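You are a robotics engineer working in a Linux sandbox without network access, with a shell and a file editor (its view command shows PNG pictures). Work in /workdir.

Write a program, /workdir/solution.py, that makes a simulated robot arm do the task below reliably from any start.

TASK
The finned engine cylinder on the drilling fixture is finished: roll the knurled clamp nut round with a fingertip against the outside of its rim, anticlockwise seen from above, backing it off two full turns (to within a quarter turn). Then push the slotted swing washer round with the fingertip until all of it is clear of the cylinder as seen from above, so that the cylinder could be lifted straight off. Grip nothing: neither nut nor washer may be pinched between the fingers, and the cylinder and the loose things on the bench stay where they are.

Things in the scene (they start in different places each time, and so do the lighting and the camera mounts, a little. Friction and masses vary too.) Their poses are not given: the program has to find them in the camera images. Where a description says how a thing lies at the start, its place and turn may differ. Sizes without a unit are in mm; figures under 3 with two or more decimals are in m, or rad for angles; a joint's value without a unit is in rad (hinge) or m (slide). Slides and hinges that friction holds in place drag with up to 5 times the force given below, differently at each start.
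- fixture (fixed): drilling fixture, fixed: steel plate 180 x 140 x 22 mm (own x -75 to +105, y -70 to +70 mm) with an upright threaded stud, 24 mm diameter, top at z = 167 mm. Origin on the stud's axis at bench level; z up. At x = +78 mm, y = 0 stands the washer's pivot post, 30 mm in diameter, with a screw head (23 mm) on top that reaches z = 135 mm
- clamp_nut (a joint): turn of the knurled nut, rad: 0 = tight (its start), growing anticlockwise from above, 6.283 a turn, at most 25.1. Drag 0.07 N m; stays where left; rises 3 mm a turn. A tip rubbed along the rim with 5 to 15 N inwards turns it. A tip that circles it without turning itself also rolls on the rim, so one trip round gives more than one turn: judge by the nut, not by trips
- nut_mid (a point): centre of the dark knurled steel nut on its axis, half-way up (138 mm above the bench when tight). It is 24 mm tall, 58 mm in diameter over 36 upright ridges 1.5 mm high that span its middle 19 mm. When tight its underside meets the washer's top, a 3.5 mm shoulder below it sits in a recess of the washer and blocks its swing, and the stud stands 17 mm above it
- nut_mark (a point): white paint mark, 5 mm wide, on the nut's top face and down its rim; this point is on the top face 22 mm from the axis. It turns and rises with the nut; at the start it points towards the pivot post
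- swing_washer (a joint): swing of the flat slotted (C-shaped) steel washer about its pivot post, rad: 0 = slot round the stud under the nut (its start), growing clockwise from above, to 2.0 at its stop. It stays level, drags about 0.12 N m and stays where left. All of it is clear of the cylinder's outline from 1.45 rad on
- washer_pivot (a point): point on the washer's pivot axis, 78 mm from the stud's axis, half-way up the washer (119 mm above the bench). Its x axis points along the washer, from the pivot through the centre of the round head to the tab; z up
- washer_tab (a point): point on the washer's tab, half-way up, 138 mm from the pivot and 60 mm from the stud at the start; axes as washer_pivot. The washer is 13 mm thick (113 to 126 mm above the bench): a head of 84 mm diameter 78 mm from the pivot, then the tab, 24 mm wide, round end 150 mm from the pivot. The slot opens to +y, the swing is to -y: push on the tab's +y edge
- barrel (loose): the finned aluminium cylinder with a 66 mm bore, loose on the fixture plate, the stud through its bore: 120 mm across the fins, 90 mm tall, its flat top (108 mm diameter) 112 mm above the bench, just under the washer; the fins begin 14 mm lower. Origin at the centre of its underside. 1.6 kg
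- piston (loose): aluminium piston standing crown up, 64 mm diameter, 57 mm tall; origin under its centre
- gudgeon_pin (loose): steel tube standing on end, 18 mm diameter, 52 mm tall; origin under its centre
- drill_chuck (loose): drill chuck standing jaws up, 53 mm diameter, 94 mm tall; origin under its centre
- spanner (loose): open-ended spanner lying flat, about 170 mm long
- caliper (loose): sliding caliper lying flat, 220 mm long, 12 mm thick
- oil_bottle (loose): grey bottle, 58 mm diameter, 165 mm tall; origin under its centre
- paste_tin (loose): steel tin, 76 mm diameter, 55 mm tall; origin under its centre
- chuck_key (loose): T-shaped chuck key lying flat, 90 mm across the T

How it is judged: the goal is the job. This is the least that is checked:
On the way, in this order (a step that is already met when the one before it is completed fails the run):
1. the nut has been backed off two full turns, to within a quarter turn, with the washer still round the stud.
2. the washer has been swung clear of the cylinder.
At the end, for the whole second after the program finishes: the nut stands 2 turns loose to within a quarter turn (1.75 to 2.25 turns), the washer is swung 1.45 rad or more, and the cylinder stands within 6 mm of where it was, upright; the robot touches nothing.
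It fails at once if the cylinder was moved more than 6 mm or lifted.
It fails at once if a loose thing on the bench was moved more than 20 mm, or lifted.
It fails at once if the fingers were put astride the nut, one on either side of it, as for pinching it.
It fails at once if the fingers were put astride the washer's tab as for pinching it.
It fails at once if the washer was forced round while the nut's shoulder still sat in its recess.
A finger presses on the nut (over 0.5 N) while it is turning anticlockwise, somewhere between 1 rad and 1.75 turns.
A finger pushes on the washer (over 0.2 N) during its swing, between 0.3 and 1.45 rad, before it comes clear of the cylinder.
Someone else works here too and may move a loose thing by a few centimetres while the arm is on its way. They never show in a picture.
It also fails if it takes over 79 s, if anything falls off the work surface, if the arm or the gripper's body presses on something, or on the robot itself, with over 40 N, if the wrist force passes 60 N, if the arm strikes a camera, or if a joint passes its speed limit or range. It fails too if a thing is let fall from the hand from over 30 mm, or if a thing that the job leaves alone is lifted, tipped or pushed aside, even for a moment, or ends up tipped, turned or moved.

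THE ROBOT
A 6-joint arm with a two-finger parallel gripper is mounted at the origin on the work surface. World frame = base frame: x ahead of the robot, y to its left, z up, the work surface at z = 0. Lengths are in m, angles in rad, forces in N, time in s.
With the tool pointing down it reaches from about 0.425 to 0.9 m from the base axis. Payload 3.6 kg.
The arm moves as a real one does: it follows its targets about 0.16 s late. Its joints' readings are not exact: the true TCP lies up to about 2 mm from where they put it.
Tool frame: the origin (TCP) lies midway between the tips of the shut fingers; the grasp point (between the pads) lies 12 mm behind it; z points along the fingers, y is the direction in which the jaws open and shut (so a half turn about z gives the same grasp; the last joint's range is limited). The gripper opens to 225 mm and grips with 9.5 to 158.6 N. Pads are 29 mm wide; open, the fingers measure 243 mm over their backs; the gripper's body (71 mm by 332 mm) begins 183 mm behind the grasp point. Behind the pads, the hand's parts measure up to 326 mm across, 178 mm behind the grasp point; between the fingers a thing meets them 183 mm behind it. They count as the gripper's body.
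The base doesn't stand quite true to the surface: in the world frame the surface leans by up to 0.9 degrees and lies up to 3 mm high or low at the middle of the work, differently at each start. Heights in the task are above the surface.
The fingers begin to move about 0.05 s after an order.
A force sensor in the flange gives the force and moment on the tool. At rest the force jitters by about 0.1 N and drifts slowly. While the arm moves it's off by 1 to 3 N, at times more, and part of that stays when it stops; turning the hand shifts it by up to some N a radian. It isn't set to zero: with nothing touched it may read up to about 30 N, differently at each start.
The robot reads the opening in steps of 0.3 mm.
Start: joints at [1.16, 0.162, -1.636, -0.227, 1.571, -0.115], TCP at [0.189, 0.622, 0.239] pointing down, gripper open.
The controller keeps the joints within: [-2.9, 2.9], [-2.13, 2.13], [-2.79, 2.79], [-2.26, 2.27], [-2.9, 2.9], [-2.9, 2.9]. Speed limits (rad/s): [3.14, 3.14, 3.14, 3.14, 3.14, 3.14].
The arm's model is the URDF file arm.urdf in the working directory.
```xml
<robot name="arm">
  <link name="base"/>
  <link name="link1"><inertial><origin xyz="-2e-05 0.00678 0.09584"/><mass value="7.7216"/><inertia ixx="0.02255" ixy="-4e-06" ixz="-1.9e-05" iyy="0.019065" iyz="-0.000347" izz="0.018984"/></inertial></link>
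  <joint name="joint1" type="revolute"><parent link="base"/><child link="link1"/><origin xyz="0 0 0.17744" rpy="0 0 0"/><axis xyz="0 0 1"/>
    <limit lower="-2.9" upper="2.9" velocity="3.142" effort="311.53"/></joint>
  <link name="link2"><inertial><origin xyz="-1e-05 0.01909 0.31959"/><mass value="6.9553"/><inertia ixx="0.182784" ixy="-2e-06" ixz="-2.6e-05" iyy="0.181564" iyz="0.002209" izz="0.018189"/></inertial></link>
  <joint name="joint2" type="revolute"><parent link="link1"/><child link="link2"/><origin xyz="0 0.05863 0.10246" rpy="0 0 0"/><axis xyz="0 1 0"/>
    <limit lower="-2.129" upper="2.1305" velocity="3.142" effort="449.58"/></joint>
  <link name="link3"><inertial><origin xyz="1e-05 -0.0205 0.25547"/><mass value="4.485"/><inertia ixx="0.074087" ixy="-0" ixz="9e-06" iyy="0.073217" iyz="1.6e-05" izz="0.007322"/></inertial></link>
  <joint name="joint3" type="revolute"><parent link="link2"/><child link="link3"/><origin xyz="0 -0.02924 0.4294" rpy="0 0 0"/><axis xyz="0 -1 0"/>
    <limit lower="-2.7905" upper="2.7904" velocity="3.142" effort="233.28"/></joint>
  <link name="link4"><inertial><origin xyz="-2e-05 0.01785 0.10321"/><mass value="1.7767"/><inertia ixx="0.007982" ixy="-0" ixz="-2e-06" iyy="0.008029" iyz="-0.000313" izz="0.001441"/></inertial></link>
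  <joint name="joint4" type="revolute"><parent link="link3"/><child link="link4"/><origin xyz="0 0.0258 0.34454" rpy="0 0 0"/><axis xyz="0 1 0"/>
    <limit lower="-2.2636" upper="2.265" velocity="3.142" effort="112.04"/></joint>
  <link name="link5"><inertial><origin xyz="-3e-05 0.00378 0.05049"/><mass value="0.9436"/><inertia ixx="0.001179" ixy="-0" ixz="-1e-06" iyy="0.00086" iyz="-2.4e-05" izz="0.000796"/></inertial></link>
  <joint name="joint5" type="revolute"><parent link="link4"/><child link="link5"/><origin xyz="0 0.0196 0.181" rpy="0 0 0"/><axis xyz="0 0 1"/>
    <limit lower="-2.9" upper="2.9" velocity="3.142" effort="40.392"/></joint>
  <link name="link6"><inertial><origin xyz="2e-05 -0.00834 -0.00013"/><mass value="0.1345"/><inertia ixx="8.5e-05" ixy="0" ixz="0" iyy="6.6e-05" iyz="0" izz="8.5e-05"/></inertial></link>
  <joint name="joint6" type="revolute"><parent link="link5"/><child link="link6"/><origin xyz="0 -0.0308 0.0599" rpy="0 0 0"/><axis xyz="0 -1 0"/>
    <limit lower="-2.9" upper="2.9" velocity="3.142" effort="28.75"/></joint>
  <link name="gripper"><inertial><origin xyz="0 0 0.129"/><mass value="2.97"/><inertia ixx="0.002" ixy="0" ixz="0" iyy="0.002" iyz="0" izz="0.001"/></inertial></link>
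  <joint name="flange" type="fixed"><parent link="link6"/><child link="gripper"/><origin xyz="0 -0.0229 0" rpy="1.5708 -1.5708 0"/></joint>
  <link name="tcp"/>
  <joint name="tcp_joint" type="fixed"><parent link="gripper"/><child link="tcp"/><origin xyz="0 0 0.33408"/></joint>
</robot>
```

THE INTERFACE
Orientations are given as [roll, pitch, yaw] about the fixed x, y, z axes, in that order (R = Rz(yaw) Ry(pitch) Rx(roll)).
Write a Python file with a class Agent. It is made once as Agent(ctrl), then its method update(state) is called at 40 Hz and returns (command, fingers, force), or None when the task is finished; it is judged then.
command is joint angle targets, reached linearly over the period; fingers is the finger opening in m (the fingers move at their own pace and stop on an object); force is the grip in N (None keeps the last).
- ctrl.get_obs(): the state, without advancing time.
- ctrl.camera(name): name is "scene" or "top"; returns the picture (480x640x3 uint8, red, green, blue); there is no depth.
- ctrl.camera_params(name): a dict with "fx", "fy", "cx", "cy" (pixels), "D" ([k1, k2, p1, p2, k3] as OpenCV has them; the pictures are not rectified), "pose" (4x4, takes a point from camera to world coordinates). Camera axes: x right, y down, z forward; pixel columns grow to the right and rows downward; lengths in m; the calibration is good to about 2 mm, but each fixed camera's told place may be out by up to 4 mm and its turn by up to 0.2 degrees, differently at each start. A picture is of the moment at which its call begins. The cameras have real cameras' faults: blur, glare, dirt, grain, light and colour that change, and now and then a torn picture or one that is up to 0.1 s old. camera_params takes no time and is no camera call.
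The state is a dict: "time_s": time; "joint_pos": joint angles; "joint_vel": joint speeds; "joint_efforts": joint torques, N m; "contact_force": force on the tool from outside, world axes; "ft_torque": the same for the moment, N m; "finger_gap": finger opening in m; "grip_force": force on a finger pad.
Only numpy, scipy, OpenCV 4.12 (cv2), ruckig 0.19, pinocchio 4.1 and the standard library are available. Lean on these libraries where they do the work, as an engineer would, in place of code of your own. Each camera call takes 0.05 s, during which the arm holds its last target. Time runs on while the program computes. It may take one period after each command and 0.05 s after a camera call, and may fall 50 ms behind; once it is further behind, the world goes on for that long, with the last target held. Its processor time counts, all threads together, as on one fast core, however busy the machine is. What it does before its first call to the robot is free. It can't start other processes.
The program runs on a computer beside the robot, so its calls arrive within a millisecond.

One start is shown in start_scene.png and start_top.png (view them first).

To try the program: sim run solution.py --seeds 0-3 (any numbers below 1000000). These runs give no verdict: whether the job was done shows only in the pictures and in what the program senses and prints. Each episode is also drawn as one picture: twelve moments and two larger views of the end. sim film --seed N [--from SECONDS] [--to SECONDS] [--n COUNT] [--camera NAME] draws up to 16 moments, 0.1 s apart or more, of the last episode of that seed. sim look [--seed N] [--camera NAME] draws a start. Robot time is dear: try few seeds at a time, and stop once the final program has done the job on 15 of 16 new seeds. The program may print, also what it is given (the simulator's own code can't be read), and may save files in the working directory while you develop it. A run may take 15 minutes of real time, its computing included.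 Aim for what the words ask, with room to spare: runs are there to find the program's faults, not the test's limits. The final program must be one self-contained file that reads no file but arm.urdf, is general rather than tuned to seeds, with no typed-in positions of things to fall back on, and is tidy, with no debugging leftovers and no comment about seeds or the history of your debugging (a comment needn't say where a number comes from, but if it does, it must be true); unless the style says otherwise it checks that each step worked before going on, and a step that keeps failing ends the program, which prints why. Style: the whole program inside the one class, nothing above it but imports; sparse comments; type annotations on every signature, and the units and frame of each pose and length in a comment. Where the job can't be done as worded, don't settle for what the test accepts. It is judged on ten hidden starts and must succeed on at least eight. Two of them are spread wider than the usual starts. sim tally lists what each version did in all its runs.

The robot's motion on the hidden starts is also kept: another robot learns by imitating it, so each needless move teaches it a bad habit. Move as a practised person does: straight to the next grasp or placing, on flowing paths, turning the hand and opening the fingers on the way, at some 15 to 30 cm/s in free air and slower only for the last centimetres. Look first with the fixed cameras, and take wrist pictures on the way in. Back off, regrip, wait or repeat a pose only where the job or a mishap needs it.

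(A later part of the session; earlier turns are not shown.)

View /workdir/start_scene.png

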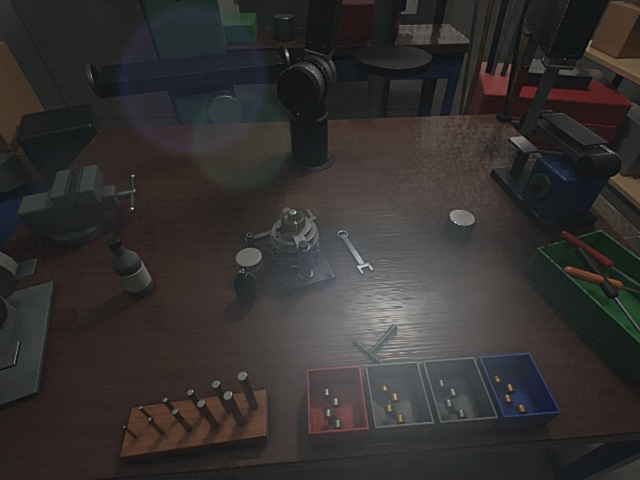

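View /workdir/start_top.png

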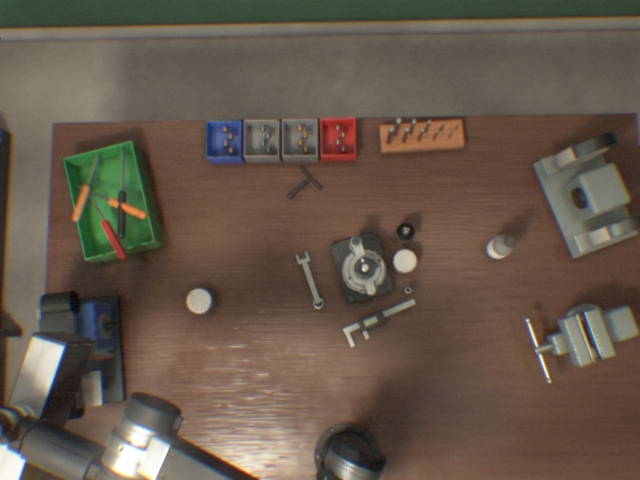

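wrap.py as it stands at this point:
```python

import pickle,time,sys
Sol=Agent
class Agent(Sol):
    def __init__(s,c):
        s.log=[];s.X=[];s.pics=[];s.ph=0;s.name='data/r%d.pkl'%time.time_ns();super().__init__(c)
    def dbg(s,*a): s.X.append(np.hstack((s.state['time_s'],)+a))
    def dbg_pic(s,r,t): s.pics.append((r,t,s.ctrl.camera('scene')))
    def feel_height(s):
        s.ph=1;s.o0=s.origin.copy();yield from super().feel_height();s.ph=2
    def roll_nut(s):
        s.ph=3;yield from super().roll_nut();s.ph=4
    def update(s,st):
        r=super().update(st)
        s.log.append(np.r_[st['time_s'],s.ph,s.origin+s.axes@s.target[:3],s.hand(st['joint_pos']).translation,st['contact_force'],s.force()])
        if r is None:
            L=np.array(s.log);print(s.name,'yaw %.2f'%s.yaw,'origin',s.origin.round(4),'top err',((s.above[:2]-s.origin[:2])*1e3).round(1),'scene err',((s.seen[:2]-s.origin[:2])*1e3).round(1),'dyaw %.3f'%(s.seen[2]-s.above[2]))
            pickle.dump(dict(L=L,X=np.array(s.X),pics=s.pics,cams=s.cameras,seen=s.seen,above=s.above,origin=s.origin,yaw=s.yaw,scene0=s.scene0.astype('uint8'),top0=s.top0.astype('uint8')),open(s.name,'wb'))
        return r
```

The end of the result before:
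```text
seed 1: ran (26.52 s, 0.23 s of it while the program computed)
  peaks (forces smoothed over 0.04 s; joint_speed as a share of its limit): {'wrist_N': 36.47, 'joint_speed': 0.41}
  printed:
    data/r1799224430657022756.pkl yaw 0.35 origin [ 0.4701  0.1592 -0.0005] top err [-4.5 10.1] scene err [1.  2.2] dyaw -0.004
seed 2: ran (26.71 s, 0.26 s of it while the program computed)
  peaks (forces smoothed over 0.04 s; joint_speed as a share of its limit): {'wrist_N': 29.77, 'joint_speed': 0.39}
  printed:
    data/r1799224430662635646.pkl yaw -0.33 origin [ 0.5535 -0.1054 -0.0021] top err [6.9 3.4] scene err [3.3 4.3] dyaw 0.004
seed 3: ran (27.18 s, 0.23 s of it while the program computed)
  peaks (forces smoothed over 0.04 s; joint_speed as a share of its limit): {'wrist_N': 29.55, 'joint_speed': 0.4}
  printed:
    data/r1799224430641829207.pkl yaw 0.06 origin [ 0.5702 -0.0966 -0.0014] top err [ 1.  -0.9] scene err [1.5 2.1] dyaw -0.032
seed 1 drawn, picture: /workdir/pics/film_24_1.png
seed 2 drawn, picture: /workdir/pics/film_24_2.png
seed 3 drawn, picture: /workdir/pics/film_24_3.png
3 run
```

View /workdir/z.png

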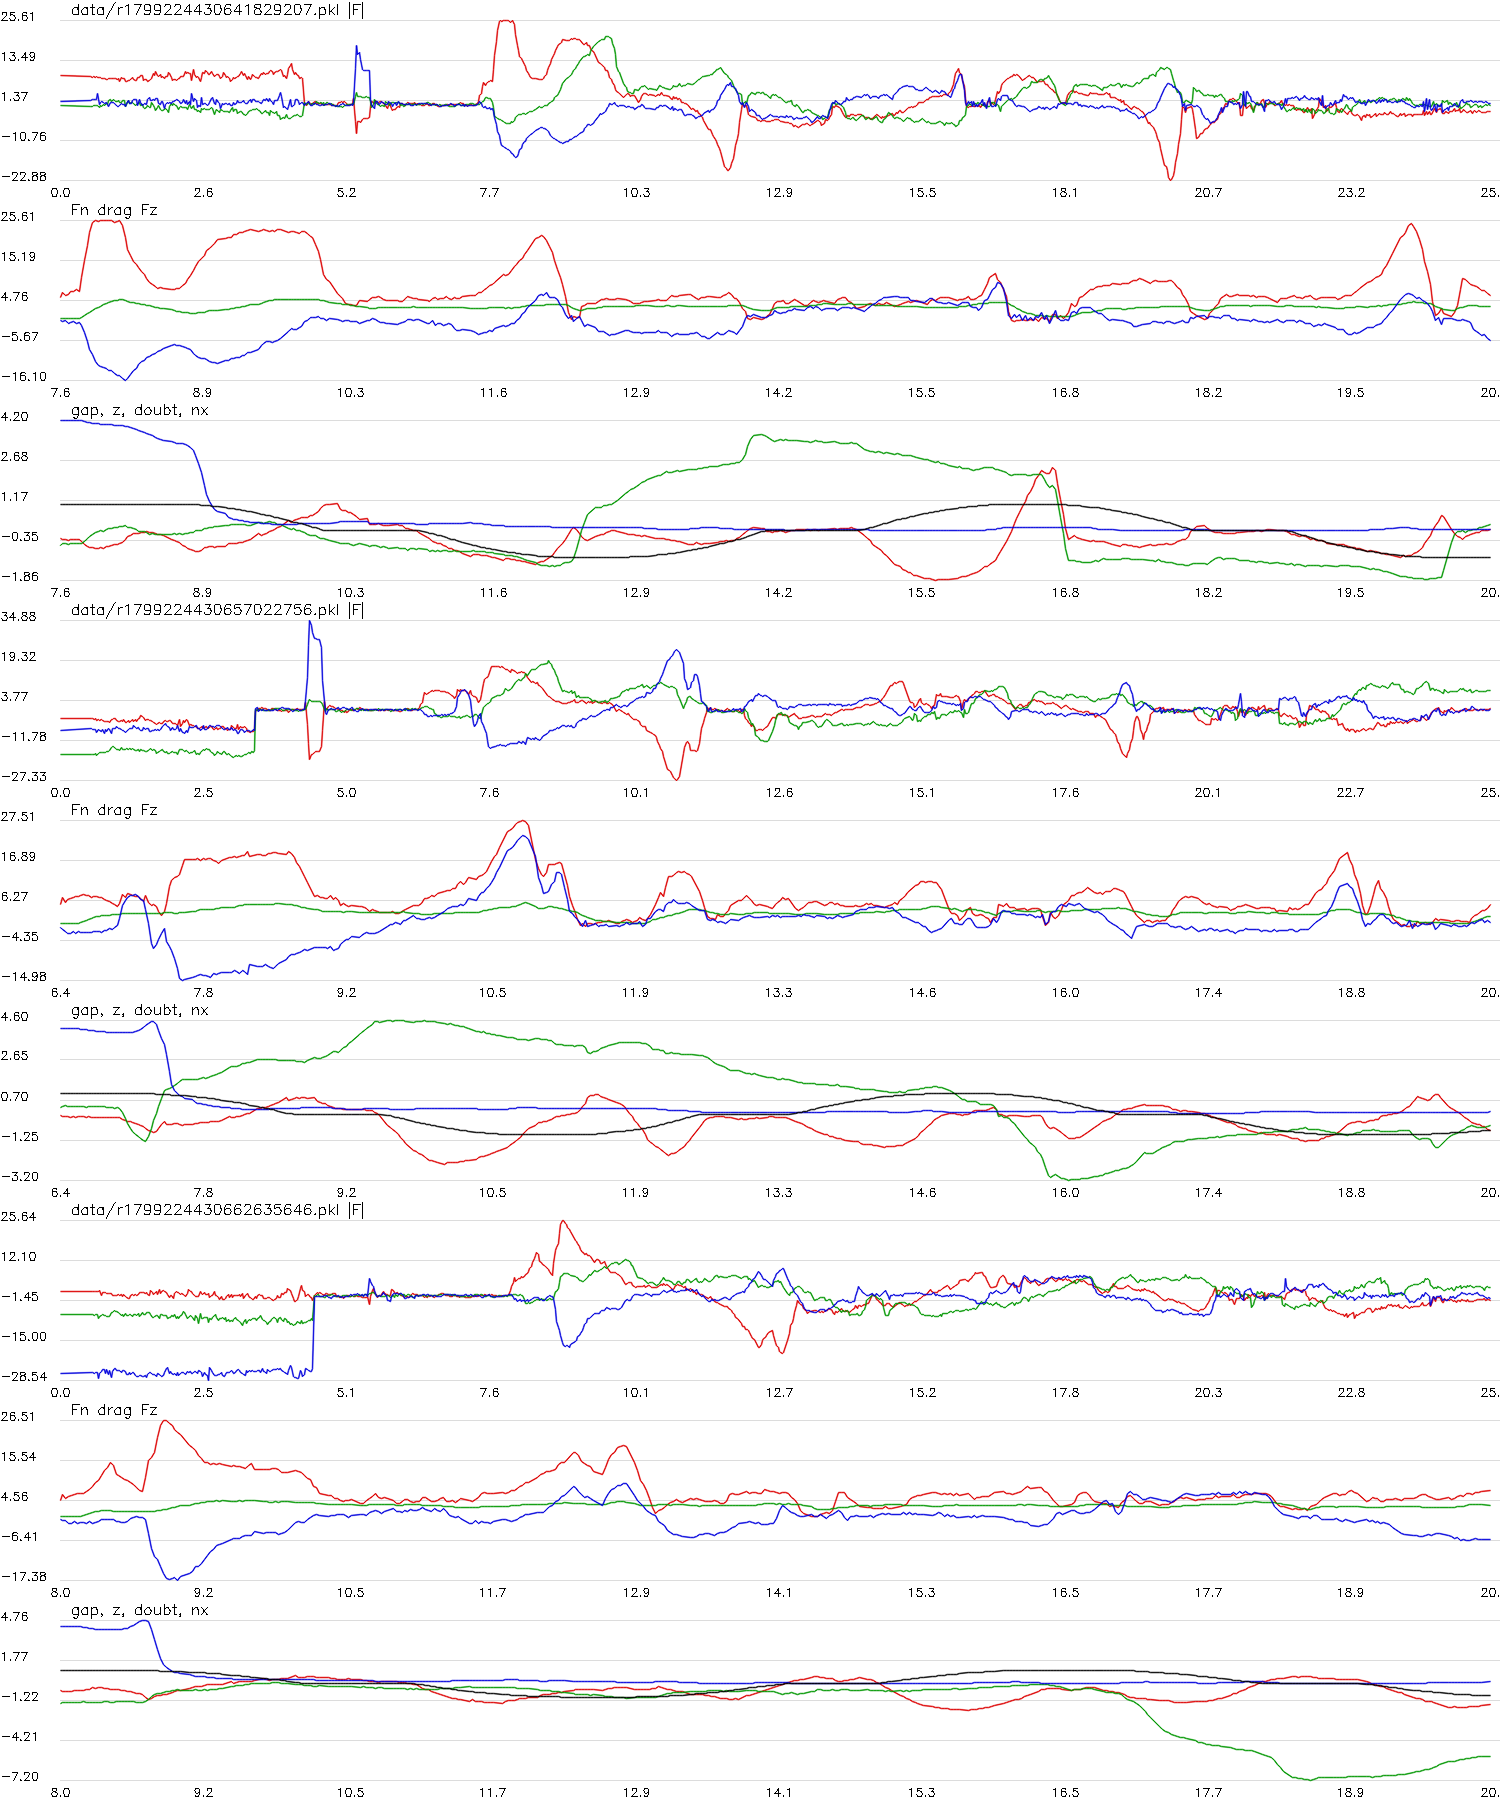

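```bash
cd /workdir; python3 - <<'E'
s=open('wrap.py').read()
s=s.replace("s.force()])","s.force(),s.ctrl.get_obs()['time_s'],r[0] if r else s.joints,st['joint_pos'],s.joints,st['joint_efforts'],s.force_zero])")
open('wrap.py','w').write(s)
E
cat solution.py wrap.py > dbg.py; sim run dbg.py --seeds 3-4; cat > a8.py <<'E'
exec(open('a6.py').read().split('for j in')[0])
from scipy.signal import bilinear
import pinocchio as pin,sys
m=pin.buildModelFromUrdf('arm.urdf');dd=m.createData();fi=m.getFrameId('tcp')
d=pickle.load(open(sorted(glob.glob('data/r*'))[int(sys.argv[1])],'rb'));L=d['L'];t=L[:,0];T=np.arange(0,t[-1],h);U=L[:,15:21];Q=L[:,21:27];F=L[:,8:11]-L[:,39:42]
tau=np.array([pin.computeFrameJacobian(m,dd,q,fi,pin.LOCAL_WORLD_ALIGNED)[:3].T@f for q,f in zip(Q,F)])
PP=[[0,.0698,4.2,.1955,.0359,.0783],[0,.0856,5.45,.198,.0425,.0633],[0,.0854,6.67,.1917,.0411,.0641],[.0253,.0932,4.9,.2124,.029,.031],[.03,.092,5,.21,.025,.026],[.0375,.0921,5.09,.226,.0174,.0197]]
k=(t>t[L[:,1]==2][0]-.6)&(L[:,1]<4)
for j in range(5):
    u=np.interp(T,np.c_[L[:,14],L[:,14]+.0249].ravel(),np.c_[np.r_[U[0,j],U[:-1,j]],U[:,j]].ravel());p=PP[j]
    y=stick(lag(u,p[1]),p[2]*1e-3,p[3]);b,a=bilinear([1],[p[4]**2,p[5],1],1/h);M=np.interp(t-p[0],T,lfilter(b,a,y-y[0])+y[0])
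    e=(Q[:,j]-M)[k];c=e@tau[k,j]/(tau[k,j]@tau[k,j]);print(j,1/c,29*m.effortLimit[j],(e-c*tau[k,j]).std()*1e3)
    rows.append(('j%d q-model, tau/k29, extra/5'%j,t[k],[e*1e3,tau[k,j]/29/m.effortLimit[j]*1e3,(U-L[:,27:33])[k,j]*2e2]))
plot(rows,H=240)
E
python3 a8.py -1
```

View /workdir/z.png

```text
seed 3: ran (21.24 s, 0.19 s of it while the program computed)
  peaks (forces smoothed over 0.04 s; joint_speed as a share of its limit): {'wrist_N': 39.43, 'joint_speed': 0.18}
  printed:
    Stopped: the fingertip jammed on the nut
    data/r1799224483265760761.pkl yaw 0.06 origin [ 0.5714 -0.0955 -0.0014] top err [-0.2 -1.9] scene err [0.4 1. ] dyaw -0.032
seed 4: ran (8.5 s, 0.2 s of it while the program computed)
  peaks (forces smoothed over 0.04 s; joint_speed as a share of its limit): {'wrist_N': 56.62, 'joint_speed': 0.19}
  printed:
    Stopped: the fingertip jammed on the nut
    data/r1799224483265783901.pkl yaw -0.33 origin [ 0.5412 -0.0514  0.0023] top err [ 1.5 -0.6] scene err [-2.2  0.3] dyaw 0.007
seed 3 drawn, picture: /workdir/pics/film_26_3.png
seed 4 drawn, picture: /workdir/pics/film_26_4.png
2 run
0 4685.845169011585 9034.369999999999 0.19955476367210886
1 -11602.02404319879 13037.82 2.4597931170264835
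2 -1019211.2925533208 6765.12 1.6184125109663605
3 2556.5200168467286 3249.1600000000003 1.7656053335663822
4 2610.202233751982 1171.3680000000002 0.16817462804642327
```

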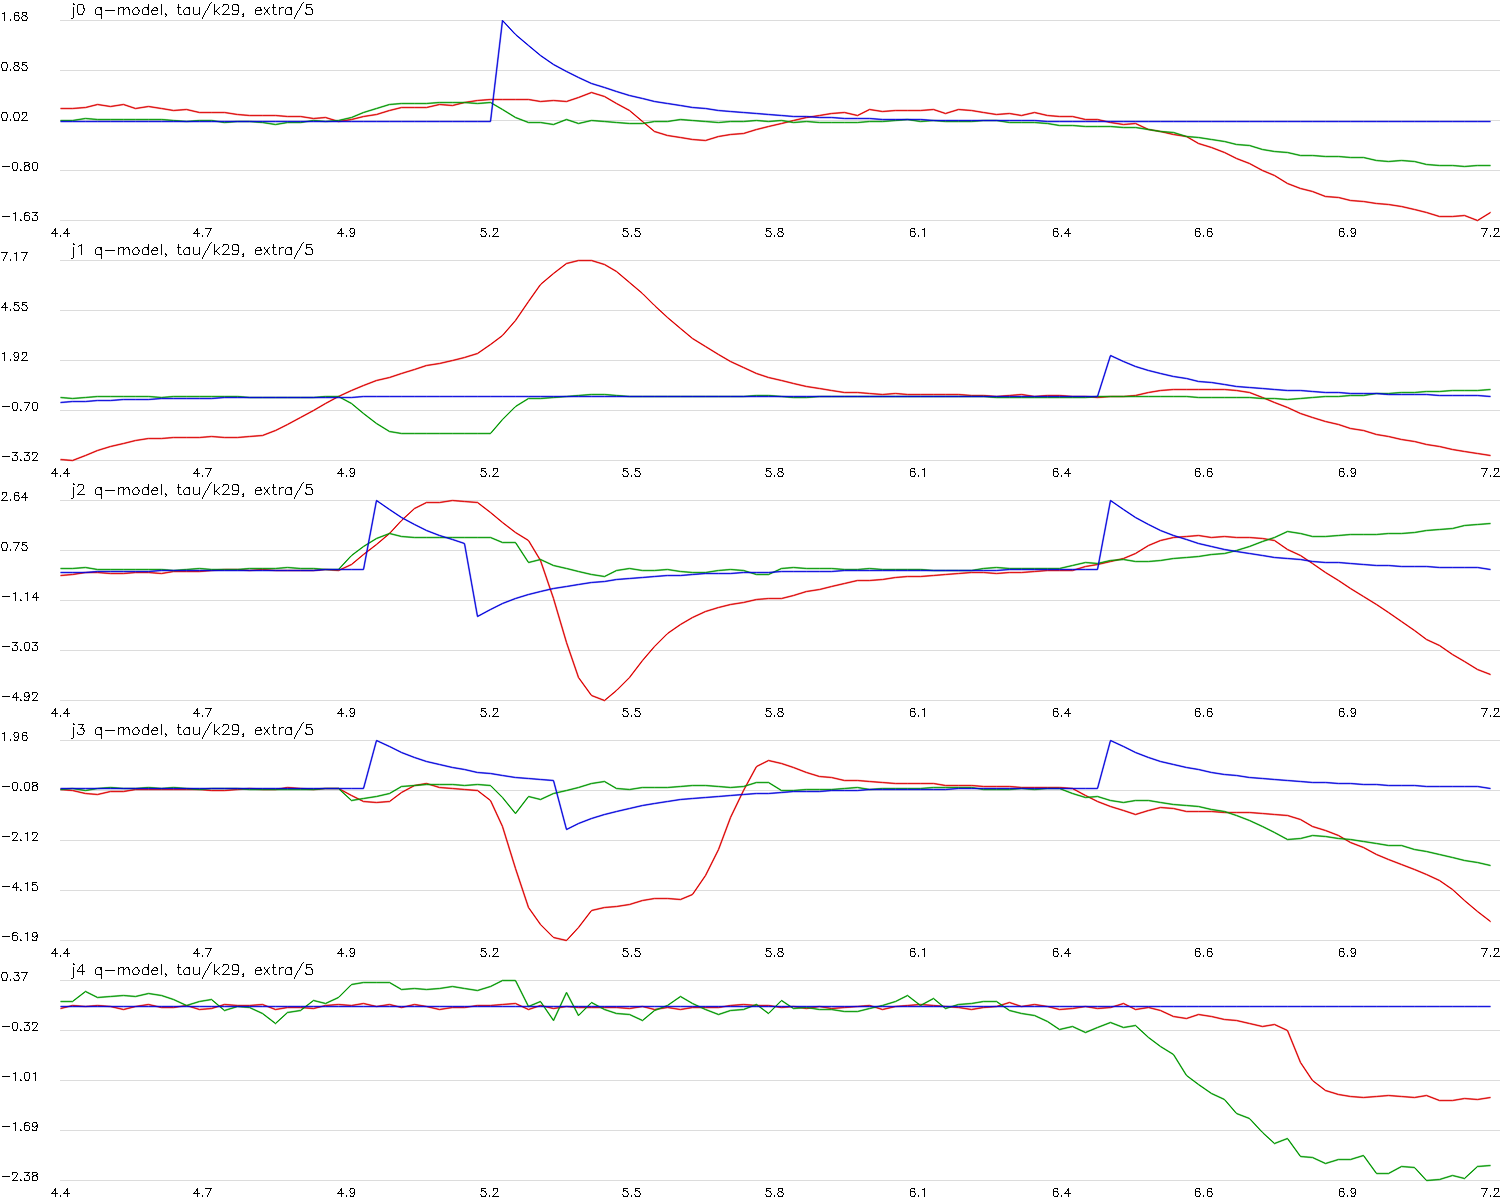

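```bash
cd /workdir; cat > a9.py <<'E'
exec(open('a8.py').read().split('k=(t>')[0])
G=np.array([pin.computeGeneralizedGravity(m,dd,q).copy() for q in Q]);E=L[:,33:39]-G
k=t>float(sys.argv[2])
for j in map(int,sys.argv[3]):
    u=np.interp(T,np.c_[L[:,14],L[:,14]+.0249].ravel(),np.c_[np.r_[U[0,j],U[:-1,j]],U[:,j]].ravel());p=PP[j]
    y=lag(u,p[1]);b,a=bilinear([1],[p[4]**2,p[5],1],1/h);M=np.interp(t-p[0],T,lfilter(b,a,y-y[0])+y[0])
    rows.append(('j%d lin-q mrad, vel/10'%j,t[k],[(M-Q[:,j])[k]*1e3,np.gradient(Q[:,j],t)[k]*100,0*t[k]]))
    rows.append(('j%d effort, -tau'%j,t[k],[E[k,j],-tau[k,j]]))
plot(rows,H=170,W=1700)
E
python3 a9.py -2 4 01234
```

View /workdir/z.png

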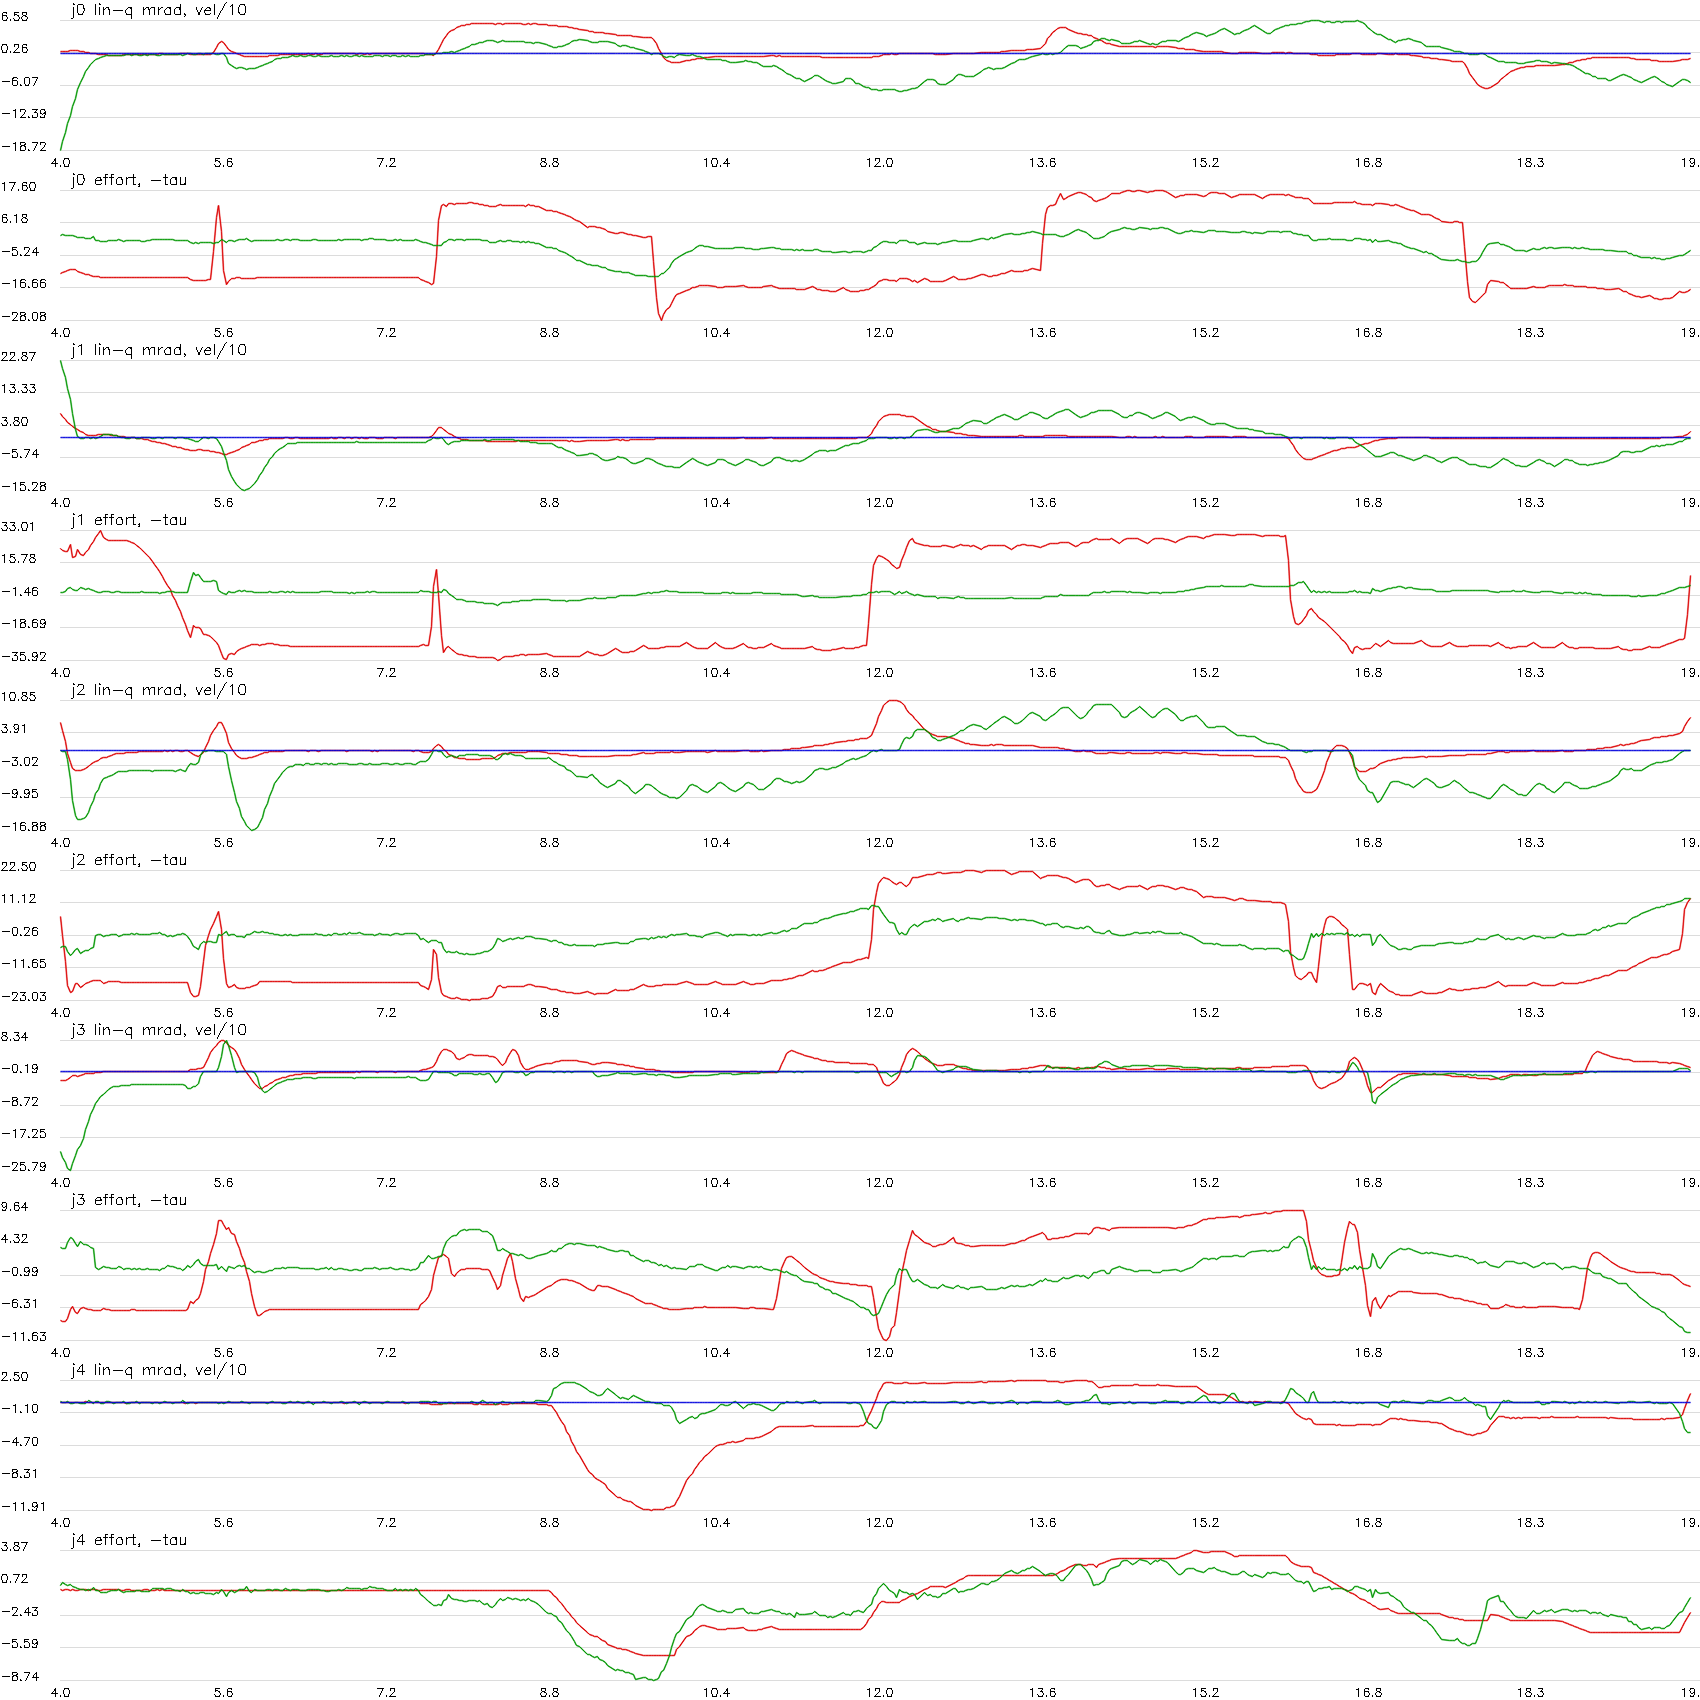

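```bash
cd /workdir; cat > a10.py <<'E'
exec(open('a9.py').read().split('k=t>float')[0])
k=t>7;j=4;e=U[:,j]-Q[:,j];rows=[]
I=E[:,j]-500*e
rate=np.gradient(E[:,j],t)
rows=[('e4 mrad, eff',t[k],[e[k]*1e3,E[k,j],I[k]]),('dEff/dt /e/500',t[k],[np.clip(rate/e/500,-2,8)[k]]),('|F|, 5',t[k],[np.linalg.norm(F,axis=1)[k],5+0*t[k]]),('tau',t[k],tau[k,:5].T)]
plot(rows,H=300,W=1700)
print(np.c_[t,e*1e3,E[:,j],np.linalg.norm(F,axis=1),tau[:,:5]][(t>11.8)&(t<14.4)].round(2))
E
python3 a10.py -2
```

View /workdir/z.png

```text
[[ 11.82  -2.61  -3.85  16.95   3.95   1.9   -8.82   6.07   2.  ]
 [ 11.84  -2.57  -3.86  18.07   4.16   1.66  -9.03   6.3    2.1 ]
 [ 11.87  -2.53  -3.67  18.6    4.29   1.35  -8.91   6.3    2.17]
 [ 11.89  -2.09  -3.26  19.87   3.93   0.98  -9.14   6.58   1.83]
 [ 11.92  -1.53  -2.91  21.64   3.7   -0.06  -8.73   6.58   1.58]
 [ 11.94  -0.93  -2.58  23.73   3.59   0.23  -9.98   7.44   1.38]
 [ 11.97  -0.3   -2.18  24.52   2.74  -0.05 -10.06   7.58   0.72]
 [ 11.99   0.44  -1.77  24.43   2.23  -0.29  -9.74   7.42   0.36]
 [ 12.02   1.13  -1.41  23.06   1.42   0.1   -9.66   7.24  -0.18]
 [ 12.04   1.69  -1.17  21.02   0.95  -0.51  -8.07   6.22  -0.39]
 [ 12.07   2.14  -1.12  17.69   0.37  -0.17  -7.08   5.38  -0.65]
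 [ 12.09   2.2   -1.21  14.33   0.54  -0.41  -5.41   4.19  -0.34]
 [ 12.12   2.23  -1.22  11.6    0.94  -0.43  -4.27   3.34   0.1 ]
 [ 12.14   2.22  -1.22   9.25   0.91   0.33  -4.22   3.07   0.17]
 [ 12.17   2.15  -1.22   6.57   0.9    1.07  -3.87   2.59   0.31]
 [ 12.19   2.14  -1.22   3.42   1.17   0.4   -1.65   1.12   0.7 ]
 [ 12.22   2.16  -1.19   0.78   0.03  -0.35   0.25  -0.08   0.01]
 [ 12.24   2.13  -1.06   1.31   0.19   0.68  -0.72   0.34   0.14]
 [ 12.27   2.18  -0.92   0.58   0.31   0.03  -0.05   0.03   0.22]
 [ 12.29   2.17  -0.8    0.69   0.31  -0.15   0.03   0.02   0.21]
 [ 12.32   2.13  -0.68   3.29   0.81   0.74  -2.05   1.32   0.43]
 [ 12.34   2.15  -0.56   5.11   0.85   0.96  -3.11   2.05   0.35]
 [ 12.37   2.1   -0.44   4.7    0.86   1.58  -3.38   2.07   0.4 ]
 [ 12.39   2.09  -0.32   4.58   1.56   1.22  -2.79   1.74   0.94]
 [ 12.47   2.18   0.05   5.78   0.69   2.39  -4.43   2.62   0.25]
 [ 12.49   2.14   0.17   6.22   1.16   2.34  -4.6    2.76   0.57]
 [ 12.52   2.15   0.29   6.87   1.13   2.29  -4.96   3.05   0.49]
 [ 12.54   2.15   0.29   7.09   1.35   2.27  -5.02   3.1    0.64]
 [ 12.57   2.14   0.3    6.73   1.31   2.44  -4.91   2.97   0.65]
 [ 12.59   2.16   0.3    7.44   1.44   3.17  -5.59   3.26   0.75]
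 [ 12.62   2.14   0.3    6.61   1.2    2.97  -5.01   2.88   0.62]
 [ 12.64   2.14   0.3    5.89   0.78   2.66  -4.55   2.62   0.34]
 [ 12.67   2.13   0.28   6.22   0.85   2.64  -4.77   2.8    0.35]
 [ 12.74   2.25   0.63   6.96   0.19   3.2   -5.42   3.12  -0.14]
 [ 12.77   2.19   0.75   6.24   0.16   2.71  -4.84   2.83  -0.15]
 [ 12.79   2.17   0.88   6.09   0.67   2.42  -4.64   2.77   0.21]
 [ 12.82   2.2    1.01   6.56   0.64   2.72  -5.05   2.99   0.17]
 [ 12.84   2.21   1.12   6.75   0.62   2.81  -5.19   3.07   0.15]
 [ 12.87   2.26   1.26   7.16   0.49   3.14  -5.56   3.25   0.06]
 [ 12.89   2.23   1.38   7.45   0.39   3.51  -5.82   3.33  -0.  ]
 [ 12.92   2.21   1.42   6.94   0.34   3.41  -5.4    3.05  -0.  ]
 [ 12.94   2.24   1.42   6.95   0.16   3.39  -5.41   3.06  -0.13]
 [ 13.02   2.32   1.42   6.88  -0.52   3.31  -5.21   2.94  -0.61]
 [ 13.04   2.28   1.42   7.13  -0.53   3.34  -5.41   3.08  -0.64]
 [ 13.07   2.27   1.43   7.51  -0.32   3.55  -5.77   3.29  -0.5 ]
 [ 13.09   2.3    1.44   7.5   -0.3    3.46  -5.77   3.32  -0.5 ]
 [ 13.12   2.31   1.44   7.66  -0.75   3.42  -5.74   3.31  -0.83]
 [ 13.14   2.33   1.43   7.69  -0.7    3.48  -5.79   3.33  -0.79]
 [ 13.17   2.34   1.42   7.74  -0.89   3.36  -5.73   3.33  -0.93]
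 [ 13.19   2.32   1.43   7.7   -1.19   3.44  -5.57   3.18  -1.11]
 [ 13.22   2.36   1.43   7.7   -1.48   3.2   -5.38   3.1   -1.32]
 [ 13.24   2.34   1.43   8.16  -1.79   3.32  -5.55   3.2   -1.55]
 [ 13.32   2.46   1.43   7.77  -2.33   2.92  -4.74   2.71  -1.88]
 [ 13.34   2.37   1.42   7.8   -2.1    3.08  -5.     2.86  -1.72]
 [ 13.37   2.42   1.43   7.56  -2.     3.2   -4.88   2.74  -1.62]
 [ 13.39   2.45   1.43   8.09  -2.12   3.46  -5.24   2.93  -1.72]
 [ 13.42   2.44   1.42   8.29  -2.4    3.28  -5.16   2.93  -1.93]
 [ 13.44   2.43   1.43   8.16  -2.4    3.23  -5.05   2.86  -1.92]
 [ 13.47   2.44   1.42   8.12  -2.66   3.1   -4.74   2.66  -2.07]
 [ 13.49   2.48   1.43   8.06  -2.67   3.21  -4.66   2.57  -2.05]
 [ 13.52   2.46   1.42   8.67  -2.96   3.36  -4.91   2.72  -2.27]
 [ 13.59   2.43   1.43   7.09  -2.44   3.06  -3.77   1.95  -1.79]
 [ 13.62   2.4    1.42   6.6   -2.12   2.89  -3.78   2.01  -1.59]
 [ 13.64   2.4    1.43   5.64  -1.91   2.43  -3.09   1.63  -1.42]
 [ 13.67   2.38   1.42   5.99  -1.97   2.4   -3.51   1.95  -1.51]
 [ 13.69   2.38   1.42   6.05  -2.12   2.1   -3.39   1.95  -1.63]
 [ 13.72   2.35   1.43   6.25  -2.02   2.45  -3.71   2.09  -1.56]
 [ 13.74   2.39   1.48   6.    -1.87   2.33  -3.64   2.07  -1.46]
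 [ 13.77   2.32   1.6    5.71  -1.56   2.02  -3.6    2.13  -1.27]
 [ 13.79   2.27   1.74   4.51  -1.1    1.39  -2.82   1.73  -0.93]
 [ 13.82   2.27   1.88   3.95  -1.12   1.49  -2.49   1.45  -0.9 ]
 [ 13.84   2.3    2.01   4.74  -1.56   1.73  -2.78   1.6   -1.21]
 [ 13.87   2.36   2.14   5.39  -2.03   1.88  -2.87   1.62  -1.52]
 [ 13.94   2.49   2.41   6.69  -3.34   1.67  -2.07   1.09  -2.34]
 [ 13.97   2.48   2.42   7.16  -3.6    1.81  -2.09   1.06  -2.5 ]
 [ 13.99   2.49   2.42   7.    -3.49   1.78  -2.21   1.16  -2.44]
 [ 14.02   2.5    2.41   6.26  -3.05   1.68  -2.16   1.15  -2.14]
 [ 14.04   2.42   2.41   5.95  -2.6    1.89  -2.68   1.48  -1.87]
 [ 14.07   2.39   2.41   5.42  -2.13   1.73  -2.78   1.6   -1.58]
 [ 14.09   2.29   2.45   3.73  -1.37   0.88  -1.87   1.15  -1.05]
 [ 14.12   2.17   2.48   1.86  -0.48   0.38  -1.02   0.66  -0.4 ]
 [ 14.14   1.87   2.22   2.33  -0.72  -0.02  -0.74   0.57  -0.57]
 [ 14.17   1.7    2.44   2.02  -0.69   0.    -0.63   0.47  -0.54]
 [ 14.19   1.72   2.56   2.13  -1.07  -0.11  -0.24   0.21  -0.76]
 [ 14.22   1.74   2.67   2.69  -1.28  -0.17  -0.34   0.3   -0.92]
 [ 14.24   1.75   2.76   4.14  -2.06   0.36  -1.07   0.7   -1.47]
 [ 14.27   1.82   2.86   5.56  -2.79   0.21  -1.15   0.81  -1.98]
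 [ 14.29   1.87   2.97   5.47  -3.06  -0.23  -0.14   0.17  -2.09]
 [ 14.37   1.9    3.05   6.17  -3.6   -0.37   0.56  -0.32  -2.38]
 [ 14.39   1.9    3.05   7.05  -4.09  -0.4    0.37  -0.16  -2.72]]
```

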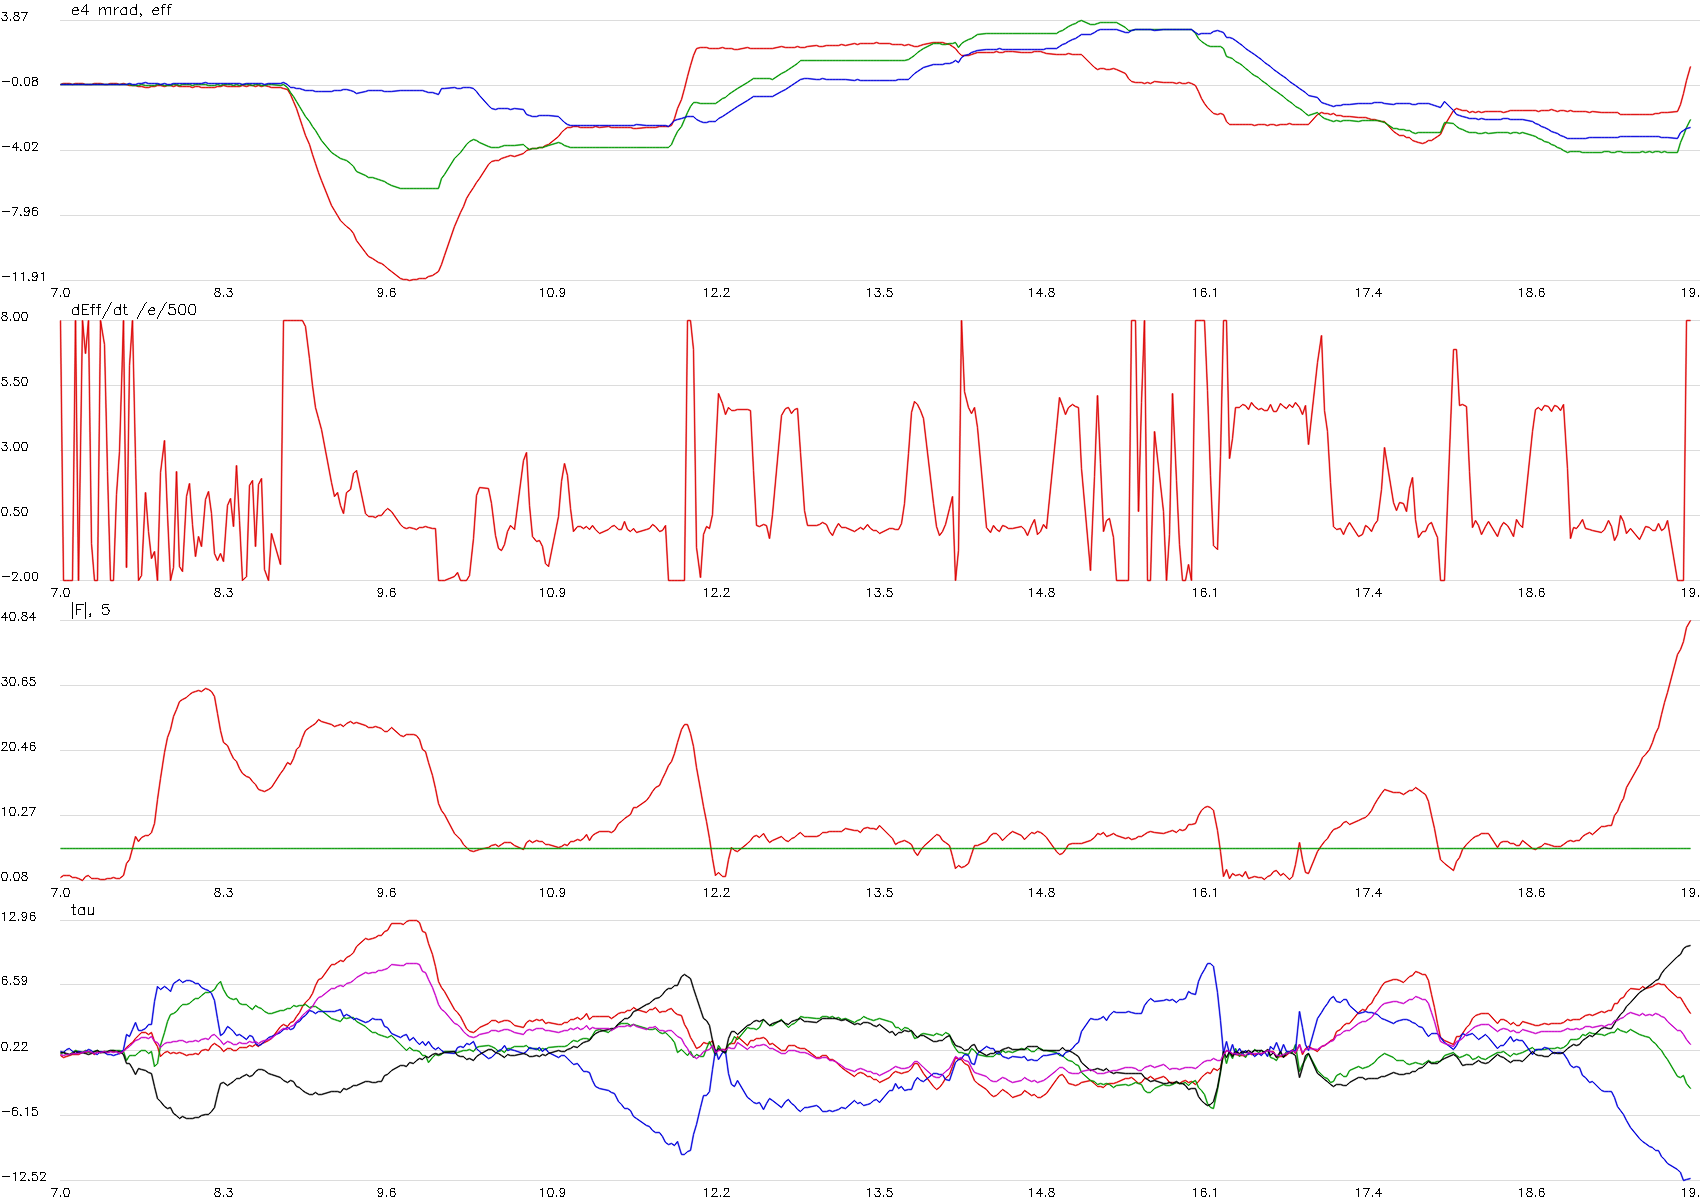

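```bash
cd /workdir; cat > a11.py <<'E'
exec(open('a9.py').read().split('k=t>float')[0])
from scipy.ndimage import label,binary_erosion
Fm=np.linalg.norm(F,axis=1);slow=t>4.6
fro=binary_erosion(Fm>7.5,iterations=2)&slow;fre=binary_erosion(Fm<3,iterations=2)&slow
lf,nf=label(fro);lr,nr=label(fre);seg=np.array([lf==i+1 for i in range(nf)]+[lr==i+1 for i in range(nr)]).T.astype(float);k=fro|fre
from scipy.interpolate import CubicSpline
rows=[]
for j in (0,1,2,3,5):
    u=np.interp(T,np.c_[L[:,14],L[:,14]+.0249].ravel(),np.c_[np.r_[U[0,j],U[:-1,j]],U[:,j]].ravel());v=np.gradient(Q[:,j],t)
    def f(p,out=False):
        Y=lag(lag(u,p[1]),p[2]);y=np.interp(t-p[0],T,Y);yd=np.interp(t-p[0],T,np.gradient(Y,h));e=y-Q[:,j]
        I=np.r_[0,np.cumsum((e[1:]+e[:-1])/2*np.diff(t))]*fre
        A=np.c_[e,yd,v,I,seg][k];c=np.linalg.lstsq(A,E[k,j],rcond=None)[0]
        return (c[:4],A@c) if out else A@c-E[k,j]
    r=min((least_squares(f,x0,bounds=([-.03,1e-3,1e-3],[.2,.2,.2]),diff_step=1e-2,x_scale=.01) for x0 in([.05,.09,.01],[.02,.06,.06],[.1,.04,.01])),key=lambda r:r.cost);c,fit=f(r.x,1)
    print(j,r.x,r.x.sum(),c,r.fun.std());rows.append((str(j),t[k],[fit,E[k,j]]))
    mv=(abs(v)>.01)&slow;A=np.c_[np.sign(v),v,v*0+1][mv];print('  friction',np.linalg.lstsq(A,(E+tau)[mv,j],rcond=None)[0])
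plot(rows)
E
python3 a11.py -2
```

View /workdir/z.png

```text
0 [0.0274 0.0712 0.0527] 0.1512190994615324 [ 4398.0838   384.8904  -385.7904 17221.474 ] 0.3148819485653156
  friction [13.3119 -1.4364 -0.2088]
1 [0.0269 0.051  0.0731] 0.15097298105116325 [ 6404.9673   474.813   -481.1722 25866.8069] 0.4017755719132751
  friction [27.7566  8.8856 -0.6298]
2 [0.0284 0.0425 0.0803] 0.15122937089222993 [ 3289.3844   177.6978  -181.2282 13520.4012] 0.2431548153457842
  friction [16.4691  3.8822 -0.2011]
3 [0.0269 0.0736 0.0503] 0.15082990132295082 [1560.6993   53.6637  -53.3961 6331.1122] 0.09092403355238239
  friction [ 6.8969 -1.6335  0.1408]
5 [0.0252 0.0856 0.0401] 0.15084242095936162 [ 412.1784    6.8784   -8.0943 1610.9198] 0.01429793427716694
  friction [1.8547 0.6325 0.04  ]
```

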